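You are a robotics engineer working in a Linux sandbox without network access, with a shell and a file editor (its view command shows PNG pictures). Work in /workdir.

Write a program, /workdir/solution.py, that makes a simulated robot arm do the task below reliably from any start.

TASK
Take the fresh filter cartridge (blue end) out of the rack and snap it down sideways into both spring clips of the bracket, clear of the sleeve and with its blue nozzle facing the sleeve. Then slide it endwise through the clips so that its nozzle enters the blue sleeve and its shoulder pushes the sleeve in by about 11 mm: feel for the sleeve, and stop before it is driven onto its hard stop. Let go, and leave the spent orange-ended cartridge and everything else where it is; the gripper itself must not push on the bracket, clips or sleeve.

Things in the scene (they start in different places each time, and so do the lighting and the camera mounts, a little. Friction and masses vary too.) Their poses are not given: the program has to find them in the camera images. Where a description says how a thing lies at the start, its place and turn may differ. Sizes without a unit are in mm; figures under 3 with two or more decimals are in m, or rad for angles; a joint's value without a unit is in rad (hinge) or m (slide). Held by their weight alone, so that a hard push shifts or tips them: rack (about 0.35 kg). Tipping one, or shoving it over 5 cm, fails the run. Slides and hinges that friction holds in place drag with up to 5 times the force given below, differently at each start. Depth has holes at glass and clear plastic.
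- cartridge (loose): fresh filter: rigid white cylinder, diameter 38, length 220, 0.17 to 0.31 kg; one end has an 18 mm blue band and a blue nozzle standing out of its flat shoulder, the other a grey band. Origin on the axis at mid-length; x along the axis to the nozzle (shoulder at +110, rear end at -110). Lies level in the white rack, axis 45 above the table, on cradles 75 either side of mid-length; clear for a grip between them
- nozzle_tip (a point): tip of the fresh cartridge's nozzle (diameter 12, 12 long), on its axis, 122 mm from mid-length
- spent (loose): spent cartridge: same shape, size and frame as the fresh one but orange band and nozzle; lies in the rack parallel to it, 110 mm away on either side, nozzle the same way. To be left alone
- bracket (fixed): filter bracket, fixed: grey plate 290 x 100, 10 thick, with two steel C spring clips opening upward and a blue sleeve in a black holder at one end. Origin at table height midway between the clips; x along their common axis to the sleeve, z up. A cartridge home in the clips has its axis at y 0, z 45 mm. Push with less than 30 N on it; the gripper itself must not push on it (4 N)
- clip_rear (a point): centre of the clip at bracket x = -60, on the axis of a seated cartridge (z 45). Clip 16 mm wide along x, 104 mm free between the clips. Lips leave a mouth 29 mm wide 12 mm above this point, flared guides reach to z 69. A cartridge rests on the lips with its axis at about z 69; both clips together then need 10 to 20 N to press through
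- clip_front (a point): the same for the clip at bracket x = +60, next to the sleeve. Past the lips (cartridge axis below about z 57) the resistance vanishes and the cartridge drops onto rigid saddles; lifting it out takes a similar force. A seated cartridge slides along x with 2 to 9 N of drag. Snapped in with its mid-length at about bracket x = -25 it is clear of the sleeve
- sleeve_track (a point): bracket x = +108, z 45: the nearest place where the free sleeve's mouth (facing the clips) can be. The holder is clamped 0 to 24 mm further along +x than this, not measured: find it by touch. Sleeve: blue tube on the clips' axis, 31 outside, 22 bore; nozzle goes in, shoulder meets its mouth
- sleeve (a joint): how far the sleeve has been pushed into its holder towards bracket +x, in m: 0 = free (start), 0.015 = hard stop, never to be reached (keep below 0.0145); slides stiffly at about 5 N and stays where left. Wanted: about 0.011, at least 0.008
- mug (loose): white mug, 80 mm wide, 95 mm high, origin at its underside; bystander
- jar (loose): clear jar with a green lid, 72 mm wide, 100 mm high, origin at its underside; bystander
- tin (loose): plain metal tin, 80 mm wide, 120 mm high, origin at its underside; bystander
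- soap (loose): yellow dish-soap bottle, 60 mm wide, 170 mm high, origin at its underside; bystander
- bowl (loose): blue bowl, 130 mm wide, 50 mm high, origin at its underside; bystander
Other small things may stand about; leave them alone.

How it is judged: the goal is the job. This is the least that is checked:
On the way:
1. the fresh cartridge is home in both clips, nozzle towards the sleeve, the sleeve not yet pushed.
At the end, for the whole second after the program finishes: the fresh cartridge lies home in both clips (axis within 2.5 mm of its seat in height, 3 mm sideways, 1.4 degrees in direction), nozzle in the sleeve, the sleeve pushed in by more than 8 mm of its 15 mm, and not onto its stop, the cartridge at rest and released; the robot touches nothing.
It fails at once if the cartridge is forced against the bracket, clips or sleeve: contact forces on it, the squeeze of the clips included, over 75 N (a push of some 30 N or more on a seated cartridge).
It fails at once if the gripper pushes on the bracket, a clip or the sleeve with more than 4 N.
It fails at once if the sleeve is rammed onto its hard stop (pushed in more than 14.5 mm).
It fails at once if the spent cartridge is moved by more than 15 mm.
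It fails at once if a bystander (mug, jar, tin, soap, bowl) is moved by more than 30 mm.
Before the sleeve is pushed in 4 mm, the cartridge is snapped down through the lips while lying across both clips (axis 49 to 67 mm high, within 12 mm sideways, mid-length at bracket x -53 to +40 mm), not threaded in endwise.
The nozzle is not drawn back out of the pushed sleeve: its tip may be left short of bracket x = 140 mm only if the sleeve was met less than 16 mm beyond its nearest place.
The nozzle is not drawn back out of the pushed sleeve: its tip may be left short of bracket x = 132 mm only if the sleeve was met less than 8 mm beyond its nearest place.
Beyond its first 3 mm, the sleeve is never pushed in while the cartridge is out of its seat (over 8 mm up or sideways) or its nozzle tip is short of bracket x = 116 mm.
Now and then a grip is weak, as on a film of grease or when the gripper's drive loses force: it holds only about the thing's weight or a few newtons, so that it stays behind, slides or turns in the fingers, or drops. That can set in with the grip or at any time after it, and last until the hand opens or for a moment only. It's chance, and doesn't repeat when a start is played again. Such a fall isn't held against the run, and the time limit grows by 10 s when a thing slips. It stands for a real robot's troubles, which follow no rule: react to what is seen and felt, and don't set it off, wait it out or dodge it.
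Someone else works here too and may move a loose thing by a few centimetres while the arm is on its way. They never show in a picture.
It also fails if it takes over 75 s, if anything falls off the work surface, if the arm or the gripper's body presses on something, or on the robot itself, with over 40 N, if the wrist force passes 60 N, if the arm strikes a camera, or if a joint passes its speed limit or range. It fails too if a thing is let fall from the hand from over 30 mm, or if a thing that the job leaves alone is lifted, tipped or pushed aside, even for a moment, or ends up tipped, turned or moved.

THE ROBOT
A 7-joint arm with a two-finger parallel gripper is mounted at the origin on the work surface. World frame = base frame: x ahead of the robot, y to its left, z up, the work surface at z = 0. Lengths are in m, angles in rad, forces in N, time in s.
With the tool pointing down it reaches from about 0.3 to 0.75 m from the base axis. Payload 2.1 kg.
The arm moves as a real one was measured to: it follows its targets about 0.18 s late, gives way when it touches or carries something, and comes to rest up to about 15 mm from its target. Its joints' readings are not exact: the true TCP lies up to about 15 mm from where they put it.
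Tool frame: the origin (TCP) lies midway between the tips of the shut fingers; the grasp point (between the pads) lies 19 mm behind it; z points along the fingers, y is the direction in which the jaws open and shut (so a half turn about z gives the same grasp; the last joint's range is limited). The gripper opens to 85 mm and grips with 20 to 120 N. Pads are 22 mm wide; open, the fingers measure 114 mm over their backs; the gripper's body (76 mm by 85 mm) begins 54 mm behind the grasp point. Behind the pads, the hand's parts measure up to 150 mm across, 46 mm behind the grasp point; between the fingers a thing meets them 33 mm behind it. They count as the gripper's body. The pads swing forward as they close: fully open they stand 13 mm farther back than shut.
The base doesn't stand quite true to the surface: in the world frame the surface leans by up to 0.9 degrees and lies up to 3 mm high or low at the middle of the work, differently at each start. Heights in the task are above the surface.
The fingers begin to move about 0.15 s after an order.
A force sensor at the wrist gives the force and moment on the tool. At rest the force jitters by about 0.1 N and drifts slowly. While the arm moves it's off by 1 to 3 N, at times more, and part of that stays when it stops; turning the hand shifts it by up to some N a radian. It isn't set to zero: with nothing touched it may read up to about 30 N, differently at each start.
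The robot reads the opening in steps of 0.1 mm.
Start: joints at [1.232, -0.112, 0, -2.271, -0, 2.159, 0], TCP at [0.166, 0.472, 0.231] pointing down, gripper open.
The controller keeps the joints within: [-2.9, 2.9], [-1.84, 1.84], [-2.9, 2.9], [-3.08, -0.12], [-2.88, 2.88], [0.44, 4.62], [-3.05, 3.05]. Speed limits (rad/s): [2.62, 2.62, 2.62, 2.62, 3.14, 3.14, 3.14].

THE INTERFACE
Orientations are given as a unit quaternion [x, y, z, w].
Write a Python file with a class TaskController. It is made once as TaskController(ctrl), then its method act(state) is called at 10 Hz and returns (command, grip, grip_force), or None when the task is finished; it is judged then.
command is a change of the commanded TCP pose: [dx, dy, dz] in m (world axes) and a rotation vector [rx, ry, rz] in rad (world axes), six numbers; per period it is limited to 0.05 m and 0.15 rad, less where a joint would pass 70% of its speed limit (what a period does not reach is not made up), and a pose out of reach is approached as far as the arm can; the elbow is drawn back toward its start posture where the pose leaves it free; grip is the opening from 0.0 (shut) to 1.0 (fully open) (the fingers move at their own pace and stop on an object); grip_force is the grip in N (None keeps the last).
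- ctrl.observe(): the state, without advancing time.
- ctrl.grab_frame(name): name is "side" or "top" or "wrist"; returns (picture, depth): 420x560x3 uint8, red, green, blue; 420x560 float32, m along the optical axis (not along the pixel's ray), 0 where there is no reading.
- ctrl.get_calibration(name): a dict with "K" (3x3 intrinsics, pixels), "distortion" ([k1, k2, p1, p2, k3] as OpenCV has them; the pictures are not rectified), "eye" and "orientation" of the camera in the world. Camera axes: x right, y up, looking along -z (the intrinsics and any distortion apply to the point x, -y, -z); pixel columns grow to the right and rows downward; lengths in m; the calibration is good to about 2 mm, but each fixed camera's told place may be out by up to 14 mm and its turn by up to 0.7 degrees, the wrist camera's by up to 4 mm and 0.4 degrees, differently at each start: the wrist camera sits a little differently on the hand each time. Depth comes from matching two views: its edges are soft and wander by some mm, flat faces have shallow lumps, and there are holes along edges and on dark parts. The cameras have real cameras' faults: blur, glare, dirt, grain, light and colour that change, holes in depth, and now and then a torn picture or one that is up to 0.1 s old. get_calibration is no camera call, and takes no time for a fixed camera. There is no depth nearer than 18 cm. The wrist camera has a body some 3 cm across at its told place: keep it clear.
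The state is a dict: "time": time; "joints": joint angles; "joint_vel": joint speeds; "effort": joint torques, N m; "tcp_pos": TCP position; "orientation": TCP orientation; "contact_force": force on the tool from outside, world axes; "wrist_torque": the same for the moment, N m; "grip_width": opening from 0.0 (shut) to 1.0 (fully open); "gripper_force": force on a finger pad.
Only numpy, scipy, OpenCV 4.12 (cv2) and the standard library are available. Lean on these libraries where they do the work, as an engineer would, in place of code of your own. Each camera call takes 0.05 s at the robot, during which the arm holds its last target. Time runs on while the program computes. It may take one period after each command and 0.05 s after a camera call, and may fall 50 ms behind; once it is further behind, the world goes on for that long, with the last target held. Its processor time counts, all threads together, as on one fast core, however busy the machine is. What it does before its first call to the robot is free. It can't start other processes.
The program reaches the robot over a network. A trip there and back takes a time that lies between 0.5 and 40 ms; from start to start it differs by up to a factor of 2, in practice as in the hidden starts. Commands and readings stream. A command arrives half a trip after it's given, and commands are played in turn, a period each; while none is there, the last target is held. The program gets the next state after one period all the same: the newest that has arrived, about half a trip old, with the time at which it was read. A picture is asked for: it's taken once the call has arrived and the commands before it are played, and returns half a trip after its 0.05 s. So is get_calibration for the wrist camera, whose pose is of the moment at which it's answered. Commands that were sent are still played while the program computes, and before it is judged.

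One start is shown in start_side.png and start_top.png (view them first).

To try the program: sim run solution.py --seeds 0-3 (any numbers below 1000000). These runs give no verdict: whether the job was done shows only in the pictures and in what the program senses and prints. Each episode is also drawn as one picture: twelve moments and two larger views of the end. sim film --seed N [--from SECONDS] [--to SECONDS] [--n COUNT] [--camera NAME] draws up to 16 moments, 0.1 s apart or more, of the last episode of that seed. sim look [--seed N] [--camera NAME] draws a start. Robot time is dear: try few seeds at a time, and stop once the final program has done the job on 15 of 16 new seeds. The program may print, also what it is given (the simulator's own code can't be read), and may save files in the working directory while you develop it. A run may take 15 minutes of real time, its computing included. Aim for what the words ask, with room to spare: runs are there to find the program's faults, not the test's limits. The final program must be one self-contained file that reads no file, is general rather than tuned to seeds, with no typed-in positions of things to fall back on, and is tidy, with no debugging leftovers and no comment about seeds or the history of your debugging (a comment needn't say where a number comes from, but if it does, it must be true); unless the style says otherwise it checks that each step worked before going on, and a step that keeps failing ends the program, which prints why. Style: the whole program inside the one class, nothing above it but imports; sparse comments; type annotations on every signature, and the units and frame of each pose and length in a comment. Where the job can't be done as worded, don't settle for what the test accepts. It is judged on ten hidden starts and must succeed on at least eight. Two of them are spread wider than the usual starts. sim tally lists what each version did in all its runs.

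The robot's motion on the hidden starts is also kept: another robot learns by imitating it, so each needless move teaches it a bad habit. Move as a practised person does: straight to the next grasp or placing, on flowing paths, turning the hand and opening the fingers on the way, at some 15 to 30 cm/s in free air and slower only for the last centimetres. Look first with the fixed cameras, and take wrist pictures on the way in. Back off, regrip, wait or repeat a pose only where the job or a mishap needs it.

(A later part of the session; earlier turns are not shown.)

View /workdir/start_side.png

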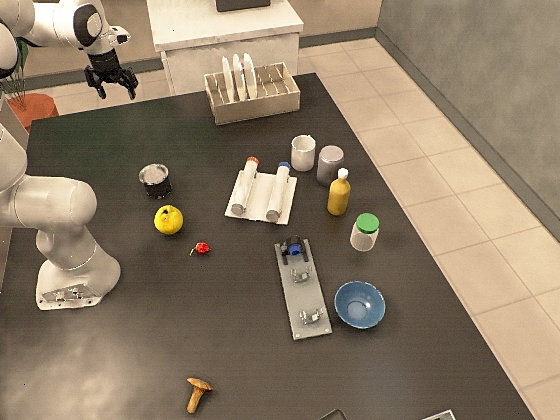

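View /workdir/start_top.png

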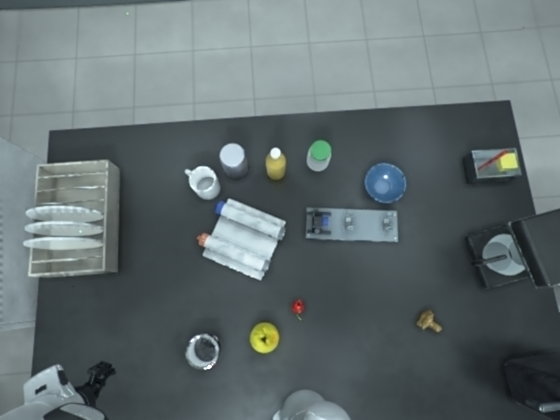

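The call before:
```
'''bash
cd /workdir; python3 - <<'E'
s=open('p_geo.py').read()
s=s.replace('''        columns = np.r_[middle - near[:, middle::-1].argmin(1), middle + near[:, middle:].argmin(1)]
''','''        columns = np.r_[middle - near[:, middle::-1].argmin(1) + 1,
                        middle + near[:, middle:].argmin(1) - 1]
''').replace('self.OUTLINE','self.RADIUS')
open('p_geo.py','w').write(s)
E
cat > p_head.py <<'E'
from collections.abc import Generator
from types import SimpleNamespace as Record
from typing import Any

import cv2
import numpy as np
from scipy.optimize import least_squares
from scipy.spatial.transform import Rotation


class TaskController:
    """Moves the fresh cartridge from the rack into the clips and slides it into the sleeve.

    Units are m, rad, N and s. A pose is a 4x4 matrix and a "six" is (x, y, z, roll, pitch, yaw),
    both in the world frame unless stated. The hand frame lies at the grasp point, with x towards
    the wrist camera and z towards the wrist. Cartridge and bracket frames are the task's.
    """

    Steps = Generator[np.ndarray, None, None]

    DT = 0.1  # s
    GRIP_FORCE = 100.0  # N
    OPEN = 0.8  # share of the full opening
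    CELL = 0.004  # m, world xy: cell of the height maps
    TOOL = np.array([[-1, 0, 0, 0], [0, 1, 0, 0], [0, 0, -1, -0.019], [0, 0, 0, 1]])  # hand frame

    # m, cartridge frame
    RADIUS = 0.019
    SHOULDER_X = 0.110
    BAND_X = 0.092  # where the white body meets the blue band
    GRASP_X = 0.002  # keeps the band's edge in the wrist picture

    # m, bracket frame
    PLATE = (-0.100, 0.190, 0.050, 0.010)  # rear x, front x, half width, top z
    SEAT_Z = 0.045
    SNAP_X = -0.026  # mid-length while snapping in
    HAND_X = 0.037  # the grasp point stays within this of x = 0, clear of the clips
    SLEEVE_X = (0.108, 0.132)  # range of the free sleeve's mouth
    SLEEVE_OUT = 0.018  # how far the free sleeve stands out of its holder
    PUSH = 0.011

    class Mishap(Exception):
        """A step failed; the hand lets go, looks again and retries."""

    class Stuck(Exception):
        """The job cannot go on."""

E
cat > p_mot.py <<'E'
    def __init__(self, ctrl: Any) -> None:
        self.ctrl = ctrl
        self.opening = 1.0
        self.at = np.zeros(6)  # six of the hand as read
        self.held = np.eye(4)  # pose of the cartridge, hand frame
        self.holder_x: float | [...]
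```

```text
#!/bin/bash
cd /workdir; cat p_head.py p_mot.py p_geo.py | sed -e :a -e "/^\n*$/{\$d;N;ba" -e "}" > solution.py; cat solution.py p_dbg.py > dev.py
for s in "$@"; do sim run dev.py --seeds $s-$s | grep -v '^1 run'; mv data/r_*.pkl data/run$s.pkl; done
carry 8.2 [-318. -164.  105.] held [ 1.9  0.2 -2. ] band [1.6 3.3] br 
carry 8.7 [-258. -135.  152.] held [ 1.7  1.1 -1.7] band [1.6 1.6] br 
carry 9.0 [-190.  -88.  142.] held [ 1.7  1.1 -1.6] band [1.6 1.6] br 
carry 9.4 [-126.  -52.  144.] held [ 1.9  0.6 -2.2] band [1.6 1. ] br 
carry 9.8 [-65. -12. 147.] held [ 1.8  0.9 -1.8] band [1.6 0.4] br [ 0
carry 10.2 [-27.   1. 143.] held [ 1.7  1.2 -1.7] band [1.6 1. ] br [-
carry 10.6 [-23.  -3. 109.] held [ 2.   0.4 -2.7] band [1.6 1. ] br [ 
carry 11.0 [-21.  -4.  75.] held False band [1.7 1. ] br [ 0.  -0.3  0
carry 11.4 [-19.  -4.  75.] held False band [1.7 1.6] br [ 0.  -0.6  1
carry 11.9 [-17.  -8. 105.] held [ 1.7  1.1 -1.6] band [1.6 1. ] br [ 
carry 12.3 [-24.  -2. 122.] held [ 1.6  1.8 -1.3] band [1.6 0.4] br [-
carry 12.7 [-30.   3. 112.] held [ 1.4  2.6 -0.9] band [1.6 1. ] br [-
carry 13.1 [-28.   2. 112.] held [ 1.6  1.6 -1.2] band [1.6 1. ] br [ 
carry 13.4 [-27.   1. 113.] held [ 1.7  1.3 -1.9] band [1.6 1. ] br [ 
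carry 13.9 [-25.   0. 110.] held [ 1.8  0.8 -2. ] band [1.6 1. ] br [-
carry 14.3 [-24.   0.  80.] held False band [1.7 1. ] br [-0.  0. -0. 
seed 1: ran (24.01 s, 0.53 s of it while the program computed)
  peaks (forces smoothed over 0.04 s; joint_speed as a share of its limit): {'wrist_N': 13.92, 'joint_speed': 0.36}
  printed:
    12.3 s: the cartridge is not home in the clips
    14.2 s: 42.9 mm are left to slide
    Done: the sleeve is seen pushed in by 11.1 mm
seed 1 drawn, picture: /workdir/pics/film_19_1.png
 2.03 approa [  62.3   94.6  180.0]  -0.7  76.0 cmd [ -17.2  -28.8   -3.3] F [   0.7    0.3    0.0] M [  -0.4   -2.0  
 2.13 approa [  54.7   85.0  180.0]  -0.6  68.2 cmd [ -16.0  -29.4   -3.4] F [   1.4    1.2   -0.2] M [  -0.7   -2.0  
 2.23 approa [  47.4   75.8  179.9]  -0.7  60.4 cmd [ -15.1  -30.3   -3.2] F [   0.3   -0.7   -0.2] M [  -0.7   -2.0  
 2.33 approa [  40.1   66.7  179.4]  -0.7  52.6 cmd [ -14.1  -31.5   -2.6] F [   0.2    0.3    0.4] M [  -1.0   -2.1  
 2.43 approa [  32.8   57.7  178.8]  -0.9  44.7 cmd [ -13.2  -32.9   -1.5] F [  -0.2    1.0   -0.0] M [  -1.2   -2.1  
 2.53 approa [  25.6   48.8  178.1]  -1.0  36.9 cmd [ -11.1  -32.8   -0.3] F [   1.1    0.8    0.1] M [  -1.3   -2.1  
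 2.63 approa [  18.5   39.6  177.7]  -1.1  29.1 cmd [  -8.1  -31.1   -6.5] F [   0.6    0.5    0.4] M [  -1.5   -1.7  
 2.83 approa [  34.0   37.0  169.3]  -1.6  14.7 cmd [  -9.6  -25.6  -17.0] F [   0.3    0.4    1.0] M [  -2.0   -1.4  
 2.92 approa [  29.9   30.4  167.0]  -1.7   9.9 cmd [ -15.8  -27.1  -25.8] F [   0.0    0.2    0.2] M [  -2.4   -1.1  
 3.02 approa [  26.9   25.9  163.0]  -1.8   6.9 cmd [ -18.8  -27.5  -32.3] F [   0.9    0.8    0.8] M [  -1.3   -2.2  
 3.22 approa [  13.8    9.8  148.4]  -2.0   1.5 cmd [  -7.9  -13.4  -35.9] F [   0.8   -0.2    0.1] M [  -2.2   -1.4  
 3.32 approa [   6.3    2.2  138.6]  -1.9  -0.1 cmd [  -0.8   -5.6  -46.2] F [   0.1   -0.1   -0.5] M [  -2.8   -0.9  
 3.42 approa [   3.0   -1.9  130.3]  -1.9  -0.9 cmd [   2.9   -0.3  -58.0] F [   0.6   -0.5    1.0] M [  -2.2   -1.2  
 3.62 approa [   2.1   -6.2  103.5]  -2.2  -2.0 cmd [   2.9    5.1  -50.9] F [   0.1   -0.2    0.1] M [  -2.3   -1.3  
 3.72 approa [   2.2   -5.1   85.3]  -2.0  -2.2 cmd [   2.7    5.1  -50.4] F [   0.6    0.3   -1.0] M [  -2.1   -1.4  
 3.82 approa [   2.6   -4.1   71.5]  -1.8  -2.3 cmd [   2.1    4.6  -51.2] F [   0.7   -0.4   -0.1] M [  -2.2   -1.4  
 3.92 approa [   3.7   -2.7   57.9]  -2.0  -2.1 cmd [   0.5    3.5  -49.2] F [   1.1    0.7   -0.1] M [  -2.1   -1.5  
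 4.02 approa [   4.1   -1.1   42.7]  -2.1  -1.7 cmd [  -0.5    1.9  -42.5] F [   1.0    0.6   -0.0] M [  -2.0   -1.5  
 4.12 approa [   3.8    0.2   27.4]  -2.2  -1.3 cmd [  -0.5    0.5  -30.4] F [   0.2    0.1    0.4] M [  -1.8   -1.3  
 4.22 approa [   2.9    0.7   13.8]  -2.2  -0.9 cmd [   0.4   -0.3  -17.8] F [   0.3    0.5   -0.5] M [  -2.1   -1.4  
 4.32 close  [   1.9    0.7    3.7]  -2.2  -0.6 cmd [   1.6   -0.4   -7.4] F [   0.0    0.0    0.0] M [   0.0    0.0  
 4.42 close  [   1.1    0.6   -2.1]  -2.1  -0.3 cmd [   2.8   -0.4   -0.3] F [  -0.2    0.3    0.2] M [  -0.0    0.1  
 4.52 close  [   0.8    0.3   -3.9]  -2.2  -0.2 cmd [   3.3   -0.1    2.6] F [  -0.1    0.1    0.2] M [  -0.3    0.1  
 4.62 close  [   1.2    0.0   -3.9]  -2.3  -0.1 cmd [   3.1    0.2    3.2] F [   0.0    0.3    0.8] M [  -0.1    0.2  
 4.72 close  [   1.6    0.1   -3.8]  -2.4  -0.1 cmd [   2.6    0.1    3.9] F [   0.3    5.8    2.7] M [  17.0   -1.0  
 4.92 carry  [ 486.6  -72.8   49.2]  -1.4 -11.2 cmd [   1.7   -0.3   11.3] F [   0.0    0.0    0.0] M [   0.0    0.0  
 5.02 carry  [ 486.6  -72.8   49.2]  -1.4 -11.2 cmd [   1.9   -0.2   25.7] F [   0.1   -0.1    0.2] M [  -0.7   -0.3  
 5.12 carry  [ 486.6  -72.9   49.4]  -1.4 -11.2 cmd [   2.1    0.1   42.6] F [  -0.0    0.4   -0.3] M [   1.0   -0.1  
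 5.22 carry  [ 487.2  -73.8   51.8]  -1.6 -11.2 cmd [  -5.0    2.3   54.3] F [   0.5    0.2   -1.6] M [   0.7   -0.4  
 5.32 carry  [ 488.3  -74.3   59.8]  -1.8 -11.2 cmd [ -19.4    5.1   57.6] F [   0.3    0.6   -1.4] M [   0.9   -0.3  
 5.42 carry  [ 489.2  -74.4   73.7]  -2.0 -11.1 cmd [ -40.0    8.3   51.8] F [   0.4    0.5   -1.9] M [   1.0   -0.9  
 5.52 carry  [ 486.7  -75.3   90.6]  -2.1 -11.1 cmd [ -63.6   13.0   38.1] F [   1.3    0.5    0.0] M [   1.1   -1.4  
 5.62 carry  [ 477.8  -76.8  106.3]  -2.1 -11.0 cmd [ -80.8   18.3   24.3] F [   2.2    0.4    0.0] M [   0.6   -2.0  
 5.72 carry  [ 459.9  -76.9  117.5]  -2.0 -10.8 cmd [ -88.9   22.4   14.2] F [   2.0    0.7   -0.4] M [   0.7   -2.1  
 5.82 carry  [ 434.3  -75.1  123.1]  -1.7 -10.4 cmd [ -89.3   24.5    9.0] F [   1.4    0.6   -0.5] M [   0.6   -1.2  
 5.92 carry  [ 405.0  -71.7  124.7]  -1.5 -10.0 cmd [ -85.9   25.1    7.8] F [   1.0    0.8   -0.7] M [   0.8   -0.6  
 6.02 carry  [ 375.9  -67.1  124.7]  -1.3  -9.5 cmd [ -82.7   24.3    8.8] F [   0.8    0.1   -0.8] M [   0.8   -0.4  
 6.12 carry  [ 348.4  -62.0  124.4]  -1.2  -8.8 cmd [ -81.0   23.2   10.1] F [   0.6    0.2   -0.6] M [   0.8   -0.4  
 6.22 carry  [ 322.1  -57.3  124.6]  -1.3  -8.1 cmd [ -80.5   22.3   10.8] F [   1.0    0.3    0.2] M [   0.7   -0.7  
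 6.32 carry  [ 296.2  -52.8  125.3]  -1.4  -7.3 cmd [ -80.4   21.7   10.8] F [   0.8    0.7   -1.0] M [   0.8   -0.8  
 6.42 carry  [ 270.2  -48.7  126.5]  -1.6  -6.6 cmd [ -80.3   21.4   10.1] F [   0.8    0.2   -0.3] M [   0.8   -0.6  
 6.52 carry  [ 244.0  -44.6  127.8]  -1.7  -5.9 cmd [ -79.9   21.1    9.2] F [   0.2    0.7   -0.6] M [   0.8   -0.5  
 6.62 carry  [ 217.7  -40.5  128.9]  -1.8  -5.3 cmd [ -79.4   20.9    8.2] F [   0.8    0.2   -0.8] M [   0.8   -0.5  
 6.72 carry  [ 191.7  -35.2  129.3]  -1.8  -4.6 cmd [ -79.2   19.3    8.1] F [  -0.8    1.2   -0.4] M [   0.8   -0.5  
 6.82 carry  [ 166.5  -28.1  129.3]  -1.8  -3.9 cmd [ -79.8   15.9    8.4] F [   0.6    0.3   -2.0] M [   0.8   -0.2  
 6.92 carry  [ 142.2  -20.2  130.1]  -1.9  -3.3 cmd [ -81.3   11.6    7.9] F [   1.0    1.1   -1.2] M [   1.2   -0.4  
 7.02 carry  [ 118.1  -13.2  132.5]  -1.9  -2.6 cmd [ -82.7    8.1    4.8] F [   0.1    0.8   -1.0] M [   1.4   -0.6  
 7.12 carry  [  93.3   -7.5  135.5]  -1.9  -1.9 cmd [ -79.4    5.3    0.4] F [   1.7    0.9    0.1] M [   1.4   -0.5  
 7.22 carry  [  68.0   -2.6  137.7]  -1.7  -1.3 cmd [ -71.6    2.6   -3.3] F [   0.6    0.2   -0.9] M [   1.2   -0.5  
 7.41 carry  [  19.6    9.8  124.1]  -3.5  -1.1 cmd [ -40.7   -6.9    0.8] F [  -0.6    1.2   -0.0] M [   1.3    0.3  
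 7.51 carry  [   2.3   12.4  121.6]  -3.6  -0.8 cmd [ -30.5  -11.1    6.8] F [  -2.0    1.1   -0.1] M [   1.4    1.6  
 7.61 carry  [  -8.2   12.9  119.8]  -3.5  -0.5 cmd [ -21.9  -13.0    2.0] F [   0.3    1.1   -1.7] M [   1.6   -0.1  
 7.80 carry  [ -22.4    6.0  123.2]  -3.1   0.0 cmd [  -8.7   -8.4  -11.2] F [  -0.2    0.7    0.6] M [   0.8   -0.1  
 7.90 carry  [ -26.0    4.0  123.0]  -2.9   0.2 cmd [  -5.1   -7.1  -17.5] F [  -0.2    0.4   -0.3] M [   0.8   -0.2  
 8.00 carry  [ -26.5    3.7  120.2]  -3.0   0.3 cmd [  -4.6   -7.5  -16.9] F [   0.1    0.4    0.4] M [   0.7   -0.3  
 8.19 carry  [ -25.4    3.2  109.1]  -3.1   0.5 cmd [  -6.4   -8.3   -7.2] F [   0.7    0.3   -0.9] M [   0.8   -0.7  
 8.29 carry  [ -25.3    3.0  103.8]  -3.0   0.6 cmd [  -6.9   -8.6   -1.8] F [   0.3    0.9   -0.4] M [   0.5   -0.5  
 8.39 carry  [ -25.7    2.5  101.0]  -2.9   0.6 cmd [  -6.7   -8.5    1.8] F [   0.3    0.6   -0.6] M [   0.8   -0.7  
 8.59 carry  [  -1.6    0.8  100.4]  -2.7   0.5 cmd [ -11.3   -6.6   10.1] F [   0.4    0.6   -0.5] M [   0.8   -0.6  
 8.69 carry  [  -2.5    0.5  100.5]  -2.6   0.5 cmd [ -22.3   -6.1   18.0] F [   0.2    0.7   -0.5] M [   0.9   -0.6  
 8.79 carry  [  -3.7    0.1  101.1]  -2.6   0.4 cmd [ -26.3   -5.7   19.0] F [   1.1    0.5   -1.0] M [   1.1   -1.3  
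 8.99 carry  [ -16.1   -2.5  109.4]  -2.2  -0.3 cmd [ -15.2   -2.0    5.1] F [   0.1    0.3   -0.7] M [   1.0   -0.8  
 9.09 carry  [ -23.6   -2.4  113.9]  -2.1  -0.6 cmd [  -7.7   -1.5  -12.9] F [  -0.6    0.6   -0.5] M [   1.2   -0.0  
 9.19 carry  [ -27.3   -1.7  115.7]  -2.1  -0.7 cmd [  -3.2   -2.0  -27.1] F [  -0.1    0.3    0.3] M [   1.5   -0.3  
 9.38 carry  [ -27.1    0.6  106.9]  -2.6  -0.4 cmd [  -3.9   -5.1  -28.6] F [   0.3    1.3    0.0] M [   1.4   -0.9  
 9.48 carry  [ -25.8    1.9   96.6]  -2.8  -0.2 cmd [  -5.6   -6.9  -23.2] F [   0.2    0.4   -1.1] M [   0.9   -0.6  
 9.58 carry  [ -25.0    2.3   87.4]  -2.9  -0.1 cmd [  -7.0   -7.9  -15.7] F [   0.9    0.6   -0.0] M [   1.1   -0.7  
 9.68 press  [ -24.8    2.1   79.5]  -2.8   0.0 cmd [  -7.5   -7.7  -12.2] F [   0.0    0.0    0.0] M [   0.0    0.0  
 9.78 press  [ -25.0    1.7   73.3]  -2.7   0.1 cmd [  -7.5   -7.2  -10.6] F [  -0.0    0.7   -0.1] M [   0.1   -0.1  
 9.88 press  [ -25.4    1.3   69.4]  -2.6   0.1 cmd [  -7.2   -6.7  -11.2] F [   0.2    0.4   -0.2] M [  -0.1   -0.1  
 9.98 press  [ -26.0    0.9   66.6]  -2.6   0.1 cmd [  -6.5   -6.6  -12.9] F [   0.4   -0.7    1.4] M [  -2.9   -1.0  
10.08 press  [ -26.8   -0.5   64.9]  -2.5   0.1 cmd [  -5.5   -5.1  -15.7] F [   0.3    0.4    4.8] M [   1.9   -1.5  
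10.18 press  [ -27.2   -0.5   64.2]  -2.5   0.0 cmd [  -4.8   -4.7  -19.5] F [   1.4    1.4    7.2] M [   3.8   -4.8  
10.28 press  [ -27.3   -0.7   63.9]  -2.6  -0.0 cmd [  -4.5   -3.9  -23.7] F [   0.9    2.3    8.4] M [   5.8   -4.5  
10.38 press  [ -27.7   -0.7   63.1]  -2.7  -0.0 cmd [  -3.6   -3.1  -25.4] F [   1.2    2.9   11.0] M [   7.2   -5.8  
10.48 press  [ -28.2   -0.8   62.1]  -2.7  -0.0 cmd [  -2.5   -2.1  -26.9] F [   1.6    3.2   13.4] M [   8.6   -7.1  
10.58 press  [ -28.7   -0.8   61.2]  -2.7  -0.1 cmd [  -1.4   -1.0  -28.4] F [   1.7    3.6   14.1] M [   9.1   -8.2  
10.68 press  [ -29.0   -0.8   60.3]  -2.7  -0.1 cmd [  -0.5    0.2  -30.0] F [   1.3    4.1   14.9] M [   9.4   -8.6  
10.78 press  [ -29.4   -0.8   59.3]  -2.7  -0.1 cmd [   0.7    1.3  -31.6] F [   1.4    3.6   15.4] M [   9.3   -8.7  
10.88 press  [ -29.8   -0.8   57.9]  -2.8  -0.1 cmd [   1.6    2.4  -13.7] F [   0.7    3.4   15.4] M [   8.8   -8.7  
10.98 press  [ -30.1   -0.7   55.9]  -2.8  -0.1 cmd [   2.9    3.3  -11.6] F [   0.4    3.2   14.8] M [   7.7   -8.2  
11.08 press  [ -30.3   -0.6   54.5]  -2.8  -0.2 cmd [   4.0    3.6  -12.8] F [  -1.0    1.5    6.1] M [   3.3   -2.6  
11.18 press  [ -30.3   -0.5   54.4]  -2.8  -0.2 cmd [   5.0    3.8  -15.1] F [  -1.3    1.0    6.5] M [   3.1   -2.5  
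11.28 press  [ -30.3   -0.4   54.4]  -2.9  -0.3 cmd [   5.9    4.1  -17.6] F [  -1.8    1.3    8.1] M [   3.7   -1.9  
11.38 press  [ -30.2   -0.5   54.3]  -2.9  -0.3 cmd [   6.8    4.6  -20.0] F [  -1.1    1.6    8.1] M [   4.2   -3.4  
11.48 press  [ -30.1   -0.6   54.2]  -3.0  -0.3 cmd [   7.5    5.4  -22.3] F [  -1.9    2.3   10.6] M [   5.8   -1.8  
11.58 press  [ -29.6   -0.5   53.5]  -3.0  -0.3 cmd [   7.7    5.7  -24.2] F [  -2.1    1.5    9.3] M [   4.3   -1.0  
11.68 press  [ -29.0   -0.5   52.1]  -2.9  -0.2 cmd [   7.3    6.5   -7.9] F [  -2.0    1.9    9.8] M [   3.4   -2.4  
11.78 press  [ -28.0   -0.4   49.6]  -2.9  -0.2 cmd [   6.6    6.3   -5.4] F [  -1.6    0.1    6.0] M [  -0.2   -0.9  
11.88 press  [ -25.8   -0.2   45.0]  -3.0  -0.0 cmd [   4.1    5.3   -3.2] F [  -1.1   -2.5   -3.3] M [  -6.5    5.2  
11.98 press  [ -23.2   -0.4   40.9]  -3.2   0.2 cmd [   0.3    4.9   -1.6] F [  -1.0   -2.3   -3.8] M [  -5.7    3.8  
12.08 press  [ -22.9   -0.5   40.4]  -3.2   0.3 cmd [   0.0    0.0    0.0] F [   0.6    0.3    2.9] M [   0.9   -0.3  
12.28 up     [ -22.9   -0.5   40.4]  -3.2   0.3 cmd [  -0.1    0.0    0.0] F [   0.6    1.2    4.9] M [   3.4   -0.0  
12.38 up     [ -22.8   -0.5   40.4]  -3.3   0.2 cmd [  -0.1    0.0    0.0] F [   0.5    1.3    4.9] M [   3.5    0.2  
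12.47 up     [ -22.8   -0.5   40.3]  -3.3   0.2 cmd [  -0.1    0.0    0.1] F [  -0.4   -0.4   -1.6] M [  -1.7    3.7  
12.57 up     [ -22.2   -0.8   40.0]  -3.4   0.2 cmd [  -1.1    0.5    7.6] F [   0.4    0.5    2.7] M [   0.7   -0.2  
12.68 up     [ -21.5   -1.3   40.0]  -3.5   0.3 cmd [  -2.5    1.5   21.6] F [   0.6    0.4    2.4] M [   0.7   -0.1  
12.78 up     [ -21.8   -1.3   40.2]  -3.3   0.5 cmd [  -2.7    2.0   41.6] F [   0.2    0.9    1.8] M [   0.6   -0.2  
12.88 up     [ -23.9   -1.7   43.0]  -2.6   0.7 cmd [  -0.4    3.0   58.3] F [   0.2    0.4    0.8] M [   0.8   -0.3  
12.97 up     [ -27.0   -4.0   52.1]  -1.8   0.8 cmd [   3.8    6.6   65.8] F [  -0.1   -0.1    1.3] M [   0.3   -0.3  
13.07 up     [ -28.8   -5.5   67.8]  -1.3   0.7 cmd [   6.8    9.9   63.7] F [   0.6    0.2    0.9] M [   0.5   -0.4  
13.18 up     [ -29.5   -6.1   88.3]  -1.0   0.6 cmd [  15.0   12.1   54.0] F [   0.9   -0.0    2.3] M [   0.4   -0.5  
13.28 up     [ -29.0   -5.5  109.0]  -0.9   0.5 cmd [  28.0   12.6   40.1] F [   0.4   -0.6    2.2] M [   0.5   -0.7  
13.38 up     [ -27.4   -4.2  126.8]  -0.8   0.4 cmd [  39.7   11.8   24.6] F [   0.2    0.1    2.5] M [   0.8   -0.4  
13.47 up     [ -22.5   -3.2  139.9]  -0.9   0.3 cmd [  48.3   11.2   12.2] F [  -0.9    0.9    2.7] M [   0.6   -0.1  
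13.57 up     [ -12.2   -2.8  147.5]  -1.0   0.3 cmd [  51.2   11.2    4.6] F [  -0.8    0.9    2.6] M [   0.6   -0.3  
13.68 up     [   1.8   -3.1  150.4]  -1.1   0.3 cmd [  44.1   11.9    1.5] F [  -0.5    0.3    2.4] M [   0.4   -0.5  
13.78 up     [  17.0   -2.9  150.4]  -1.3   0.4 cmd [  31.1   12.3    1.6] F [  -0.4   -0.0    2.1] M [   0.3   -0.7  
13.88 up     [  31.2   -2.0  149.5]  -1.5   0.4 cmd [  17.6   12.0    3.0] F [   0.4   -0.2    1.9] M [   0.2   -1.2  
14.25 approa [  71.1    5.6  105.0]  -1.4   0.3 cmd [  -6.8    5.4    9.0] F [   0.0    0.0    0.0] M [   0.0    0.0  
14.35 approa [  71.3    5.9  105.2]  -1.3   0.2 cmd [ -21.5    4.4   21.7] F [  -0.3    0.4   -0.3] M [   0.3    0.2  
14.45 approa [  71.1    5.8  105.7]  -1.3   0.2 cmd [ -40.3    3.8   30.8] F [   0.6    0.4   -1.0] M [   0.0   -0.3  
14.64 approa [  60.0    5.7  115.2]  -0.8  -0.7 cmd [ -44.5    2.9   22.1] F [   1.3    0.2   -0.4] M [   0.3   -0.9  
14.74 approa [  46.2    6.2  125.2]  -0.6  -1.3 cmd [ -41.7    1.8    6.4] F [  -1.0    0.4    0.4] M [   0.4    0.7  
14.84 approa [  35.1    7.8  132.9]  -0.6  -1.5 cmd [ -34.2   -0.5   -9.6] F [   0.5    0.1    0.0] M [   0.4   -0.0  
15.03 approa [  15.1    9.5  137.8]  -0.8  -1.2 cmd [ -17.7   -5.8  -32.1] F [  -0.9    0.5    0.7] M [   0.5    0.6  
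15.13 approa [   8.4   10.0  132.2]  -1.0  -0.9 cmd [ -12.2   -8.5  -40.7] F [  -1.0    0.5   -0.2] M [   0.4    0.8  
15.23 approa [   6.2   10.2  124.2]  -1.4  -0.6 cmd [ -10.5  -10.7  -52.9] F [   0.1    0.5   -0.1] M [   0.4    0.1  
15.43 approa [   2.5    8.1  102.2]  -2.0  -0.1 cmd [  -7.6  -11.0  -49.2] F [  -0.9    0.2    1.1] M [   0.0    0.6  
15.53 approa [   1.1    6.9   85.9]  -2.1   0.1 cmd [  -5.9  -11.3  -50.2] F [   0.5    0.3   -0.9] M [  -0.2    0.5  
15.62 approa [   0.3    5.8   72.3]  -2.2   0.2 cmd [  -4.7  -11.2  -50.8] F [   0.1    0.8   -0.3] M [  -0.0    0.4  
15.72 approa [  -0.8    3.3   58.8]  -2.2   0.2 cmd [  -2.7   -9.0  -48.4] F [   0.0    0.4   -0.3] M [  -0.0    0.4  
15.82 approa [  -1.4    1.1   43.7]  -2.3   0.2 cmd [  -1.2   -6.7  -41.3] F [  -0.0    0.2   -0.5] M [  -0.0    0.5  
15.93 approa [  -1.4   -0.3   28.5]  -2.3   0.2 cmd [  -0.5   -5.0  -28.8] F [  -0.0   -0.0   -0.2] M [   0.1    0.5  
16.02 approa [  -1.0   -1.1   15.2]  -2.4   0.1 cmd [  -0.3   -3.9  -16.7] F [  -0.0    0.5   -0.6] M [   0.3    0.5  
16.12 close  [  -0.4   -1.4    5.6]  -2.5   0.1 cmd [  -0.4   -3.2   -7.3] F [   0.0    0.0    0.0] M [   0.0    0.0  
16.23 close  [  -0.2   -1.7    0.4]  -2.5   0.1 cmd [  -0.3   -2.5   -1.7] F [   0.4    0.1    0.6] M [  -0.1    0.1  
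16.32 close  [  -0.3   -2.2   -0.8]  -2.4   0.1 cmd [   0.4   -1.4   -0.1] F [   0.4   -0.4    0.7] M [  -0.0    0.0  
16.43 close  [  -0.6   -2.8   -0.6]  -2.4   0.1 cmd [   1.4   -0.2   -0.2] F [  -0.2   -0.2    1.1] M [  -0.0    0.0  
16.52 close  [  -0.6   -2.2   -0.7]  -2.4   0.0 cmd [   1.9   -0.3   -0.1] F [  -1.0   13.7    7.6] M [  39.9    4.7  
16.73 slide  [ -30.2    1.0   42.6]  -2.5  -0.1 cmd [   4.5   -1.7   -0.2] F [   0.3    1.6    0.9] M [   4.5    0.6  
16.82 slide  [ -30.2    1.0   42.5]  -2.5  -0.1 cmd [   6.5   -1.7   -0.2] F [   0.1    1.6    0.9] M [   4.5    0.5  
16.93 slide  [ -30.2    0.9   42.6]  -2.5  -0.1 cmd [   8.4   -1.6   -0.2] F [  -0.4    1.8    1.1] M [   5.4    2.2  
17.02 slide  [ -30.1    0.9   42.5]  -2.5  -0.1 cmd [  10.4   -1.3    0.4] F [  -0.7    2.6    2.8] M [   7.2    2.7  
17.12 slide  [ -30.2    0.9   42.5]  -2.5  -0.1 cmd [  12.4   -0.8    1.4] F [  -1.0    3.2    4.2] M [   9.4    3.3  
17.23 slide  [ -30.1    0.9   42.5]  -2.5  -0.1 cmd [  14.3   -0.4    2.2] F [  -1.8    3.0    3.4] M [   8.7    5.6  
17.32 slide  [ -30.0    0.9   42.5]  -2.4  -0.1 cmd [  16.2   -0.0    2.6] F [  -2.9    2.7    2.5] M [   7.8    7.9  
17.43 slide  [ -29.8    0.9   42.5]  -2.3  -0.1 cmd [  18.1    0.3    2.9] F [  -3.6    2.3    1.8] M [   6.4    9.0  
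17.52 slide  [ -29.0    0.9   42.5]  -2.3  -0.0 cmd [  19.3    0.4    3.1] F [  -3.7    1.9    1.8] M [   5.8    8.8  
17.62 slide  [ -27.5    0.7   42.6]  -2.3   0.1 cmd [  19.8    0.6    3.2] F [  -3.2    1.8    1.4] M [   5.1    8.9  
17.73 slide  [ -25.8    0.6   42.7]  -2.3   0.2 cmd [  20.1    0.5    3.2] F [  -2.9    1.1    1.2] M [   4.4    9.0  
17.82 slide  [ -24.0    0.5   42.8]  -2.3   0.3 cmd [  20.3    0.5    3.2] F [  -3.2    1.0    1.3] M [   4.1    9.2  
17.93 slide  [ -22.4    0.4   42.9]  -2.3   0.4 cmd [  20.6    0.4    3.1] F [  -3.5    1.1    1.1] M [   3.7    9.3  
18.02 slide  [ -20.8    0.4   42.9]  -2.3   0.5 cmd [  21.1    0.3    3.1] F [  -3.5    1.2    0.9] M [   3.8    9.3  
18.12 slide  [ -19.1    0.3   43.0]  -2.3   0.6 cmd [  21.3    0.2    3.1] F [  -4.0    1.2    1.3] M [   3.7    9.5  
18.23 slide  [ -17.2    0.3   43.0]  -2.3   0.6 cmd [  21.5    0.3    3.2] F [  -4.0    1.6    1.3] M [   3.9    9.6  
18.32 slide  [ -15.4    0.3   43.0]  -2.4   0.5 cmd [  21.6    0.2    3.3] F [  -3.8    1.3    1.2] M [   3.9    9.5  
18.43 slide  [ -13.4    0.3   43.0]  -2.4   0.5 cmd [  21.7    0.1    3.3] F [  -3.5    1.4    1.0] M [   3.7    9.6  
18.52 slide  [ -11.5    0.2   43.0]  -2.4   0.5 cmd [  21.7    0.1    3.4] F [  -3.4    1.3    1.2] M [   3.7    9.7  
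18.62 slide  [  -9.6    0.2   43.0]  -2.5   0.5 cmd [  21.8    0.0    3.3] F [  -3.8    1.2    0.7] M [   3.7    9.6  
18.73 slide  [  -7.7    0.2   43.0]  -2.5   0.5 cmd [  21.9   -0.1    3.2] F [  -4.1    1.1    0.7] M [   3.6    9.8  
18.82 slide  [  -5.8    0.1   43.1]  -2.5   0.5 cmd [  22.1   -0.2    3.2] F [  -3.8    0.9    1.0] M [   3.7    9.8  
18.93 slide  [  -3.8    0.1   43.0]  -2.5   0.5 cmd [  22.1   -0.3    3.3] F [  -3.8    1.2    1.2] M [   4.0   10.0  
19.02 slide  [  -1.9    0.1   43.1]  -2.6   0.5 cmd [  22.2   -0.3    3.3] F [  -3.7    1.6    1.1] M [   4.1    9.8  
19.12 slide  [   0.2   -0.0   43.1]  -2.6   0.5 cmd [  22.1   -0.2    3.2] F [  -3.9    1.7    0.8] M [   4.3   10.1  
19.23 slide  [   2.2   -0.0   43.1]  -2.6   0.5 cmd [  22.1   -0.2    2.6] F [  -8.0    1.6   -1.3] M [   6.8   23.5  
19.32 slide  [   2.2   -0.1   43.1]  -2.5   0.4 cmd [  24.1   -0.3    2.4] F [  -6.0    1.1    0.3] M [   4.7   15.4  
19.43 slide  [   2.2   -0.1   43.1]  -2.4   0.4 cmd [  26.0   -0.4    2.3] F [  -6.9    1.2    0.6] M [   5.3   17.5  
19.52 slide  [   2.3   -0.1   43.1]  -2.3   0.4 cmd [  27.9   -0.4    2.1] F [  -8.1    1.6    0.4] M [   5.6   19.4  
19.62 slide  [   2.4   -0.1   43.0]  -2.2   0.4 cmd [  29.9   -0.3    2.0] F [  -8.9    1.8    0.4] M [   6.1   21.7  
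19.73 slide  [   2.4   -0.1   43.1]  -2.1   0.4 cmd [  31.8   -0.1    1.7] F [  -9.6    2.1    0.1] M [   6.4   24.2  
19.82 slide  [   2.6   -0.1   43.0]  -2.1   0.3 cmd [  33.7    0.1    1.5] F [ -10.6    2.1    0.2] M [   6.3   25.6  
19.93 slide  [   3.0   -0.2   43.0]  -2.0   0.3 cmd [  35.2    0.3    1.3] F [ -10.7    2.2    0.1] M [   6.3   25.9  
20.02 slide  [   4.2   -0.3   43.1]  -1.9   0.3 cmd [  36.1    0.5    1.1] F [ -10.6    2.2    0.4] M [   6.1   26.2  
20.12 slide  [   5.7   -0.3   43.1]  -1.9   0.3 cmd [  36.5    0.7    1.0] F [ -10.4    2.1    0.7] M [   6.2   26.3  
20.23 slide  [   7.5   -0.3   43.1]  -1.9   0.3 cmd [  36.0    0.9    1.0] F [ -10.6    1.9    1.0] M [   6.1   26.2  
20.32 slide  [   9.4   -0.3   43.1]  -1.9   0.3 cmd [  34.7    0.9    0.9] F [ -10.7    1.8    0.6] M [   5.8   26.2  
20.43 slide  [  11.2   -0.4   43.1]  -1.9   0.3 cmd [  33.2    0.8    0.7] F [ -10.5    1.2    0.3] M [   5.4   25.9  
20.52 slide  [  12.7   -0.4   43.1]  -1.9   0.3 cmd [   0.0    0.0    0.0] F [ -10.6    1.3    1.0] M [   5.2   25.8  
20.73 slide  [  13.3   -0.3   43.2]  -1.8   0.2 cmd [  -0.6   -0.1   -0.1] F [  -2.2   -0.9    1.9] M [  -2.3    2.9  
20.82 up     [  13.3   -0.3   43.2]  -1.8   0.2 cmd [  -0.6   -0.1   -0.1] F [  -1.8   -0.8    1.5] M [  -1.6    2.0  
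20.93 up     [  13.3   -0.3   43.2]  -1.8   0.2 cmd [  -0.6   -0.0   -0.1] F [  -1.9   -0.8    1.6] M [  -1.6    2.0  
21.02 up     [  13.3   -0.3   43.2]  -1.8   0.2 cmd [  -0.6   -0.1   -0.1] F [  -3.6   -1.0   -3.1] M [  -1.3    7.9  
21.12 up     [  13.3   -0.2   42.9]  -1.8   0.2 cmd [  -1.0   -0.2    7.2] F [  -0.5    0.4    1.3] M [   0.7    0.0  
21.23 up     [  13.4   -0.1   42.9]  -1.8   0.2 cmd [  -1.4   -0.2   21.3] F [  -0.4    0.1    0.6] M [   0.6   -0.1  
21.32 up     [  13.4   -0.2   42.9]  -1.8   0.2 cmd [  -1.9    0.0   41.4] F [  -0.3   -0.2    0.8] M [   0.3   -0.1  
21.43 up     [  13.3   -0.7   45.0]  -1.8   0.4 cmd [  -2.2    0.9   58.5] F [   0.1   -0.1    0.1] M [   0.4   -0.2  
21.52 up     [  13.1   -1.6   53.2]  -1.7   0.6 cmd [  -2.4    2.4   66.7] F [   0.2    0.0   -0.5] M [   0.6   -0.2  
21.62 up     [  12.2   -3.0   68.9]  -1.6   0.7 cmd [  -1.6    4.9   64.3] F [  -0.4    0.4   -0.5] M [   0.1   -0.2  
21.73 up     [  11.0   -4.2   89.5]  -1.4   0.8 cmd [   6.3    7.5   54.2] F [  -0.8   -0.3    1.9] M [   0.1   -0.1  
21.82 up     [  10.3   -4.3  110.0]  -1.2   0.7 cmd [  20.1    8.7   40.0] F [   0.1   -0.3    2.3] M [   0.1   -0.4  
21.93 up     [  11.2   -3.1  127.0]  -1.0   0.6 cmd [  28.1    8.0   25.1] F [  -0.5    0.3    1.0] M [   0.4   -0.2  
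22.02 up     [  14.9   -2.8  139.7]  -1.0   0.4 cmd [  27.3    8.1   13.1] F [  -0.6   -0.1    1.3] M [   0.6    0.2  
22.12 up     [  22.1   -3.9  147.9]  -1.0   0.3 cmd [  22.3    9.9    4.7] F [  -0.3   -0.5    1.0] M [   0.2   -0.1  
22.23 up     [  30.6   -4.7  151.5]  -1.0   0.3 cmd [  15.7   12.3    0.5] F [   0.1   -0.8    1.5] M [   0.1   -0.6  
22.60 insp   [  45.1    0.2  149.0]  -1.3   0.3 cmd [   3.9    7.4    3.0] F [   0.6   -0.1    1.2] M [   0.2   -0.3
```

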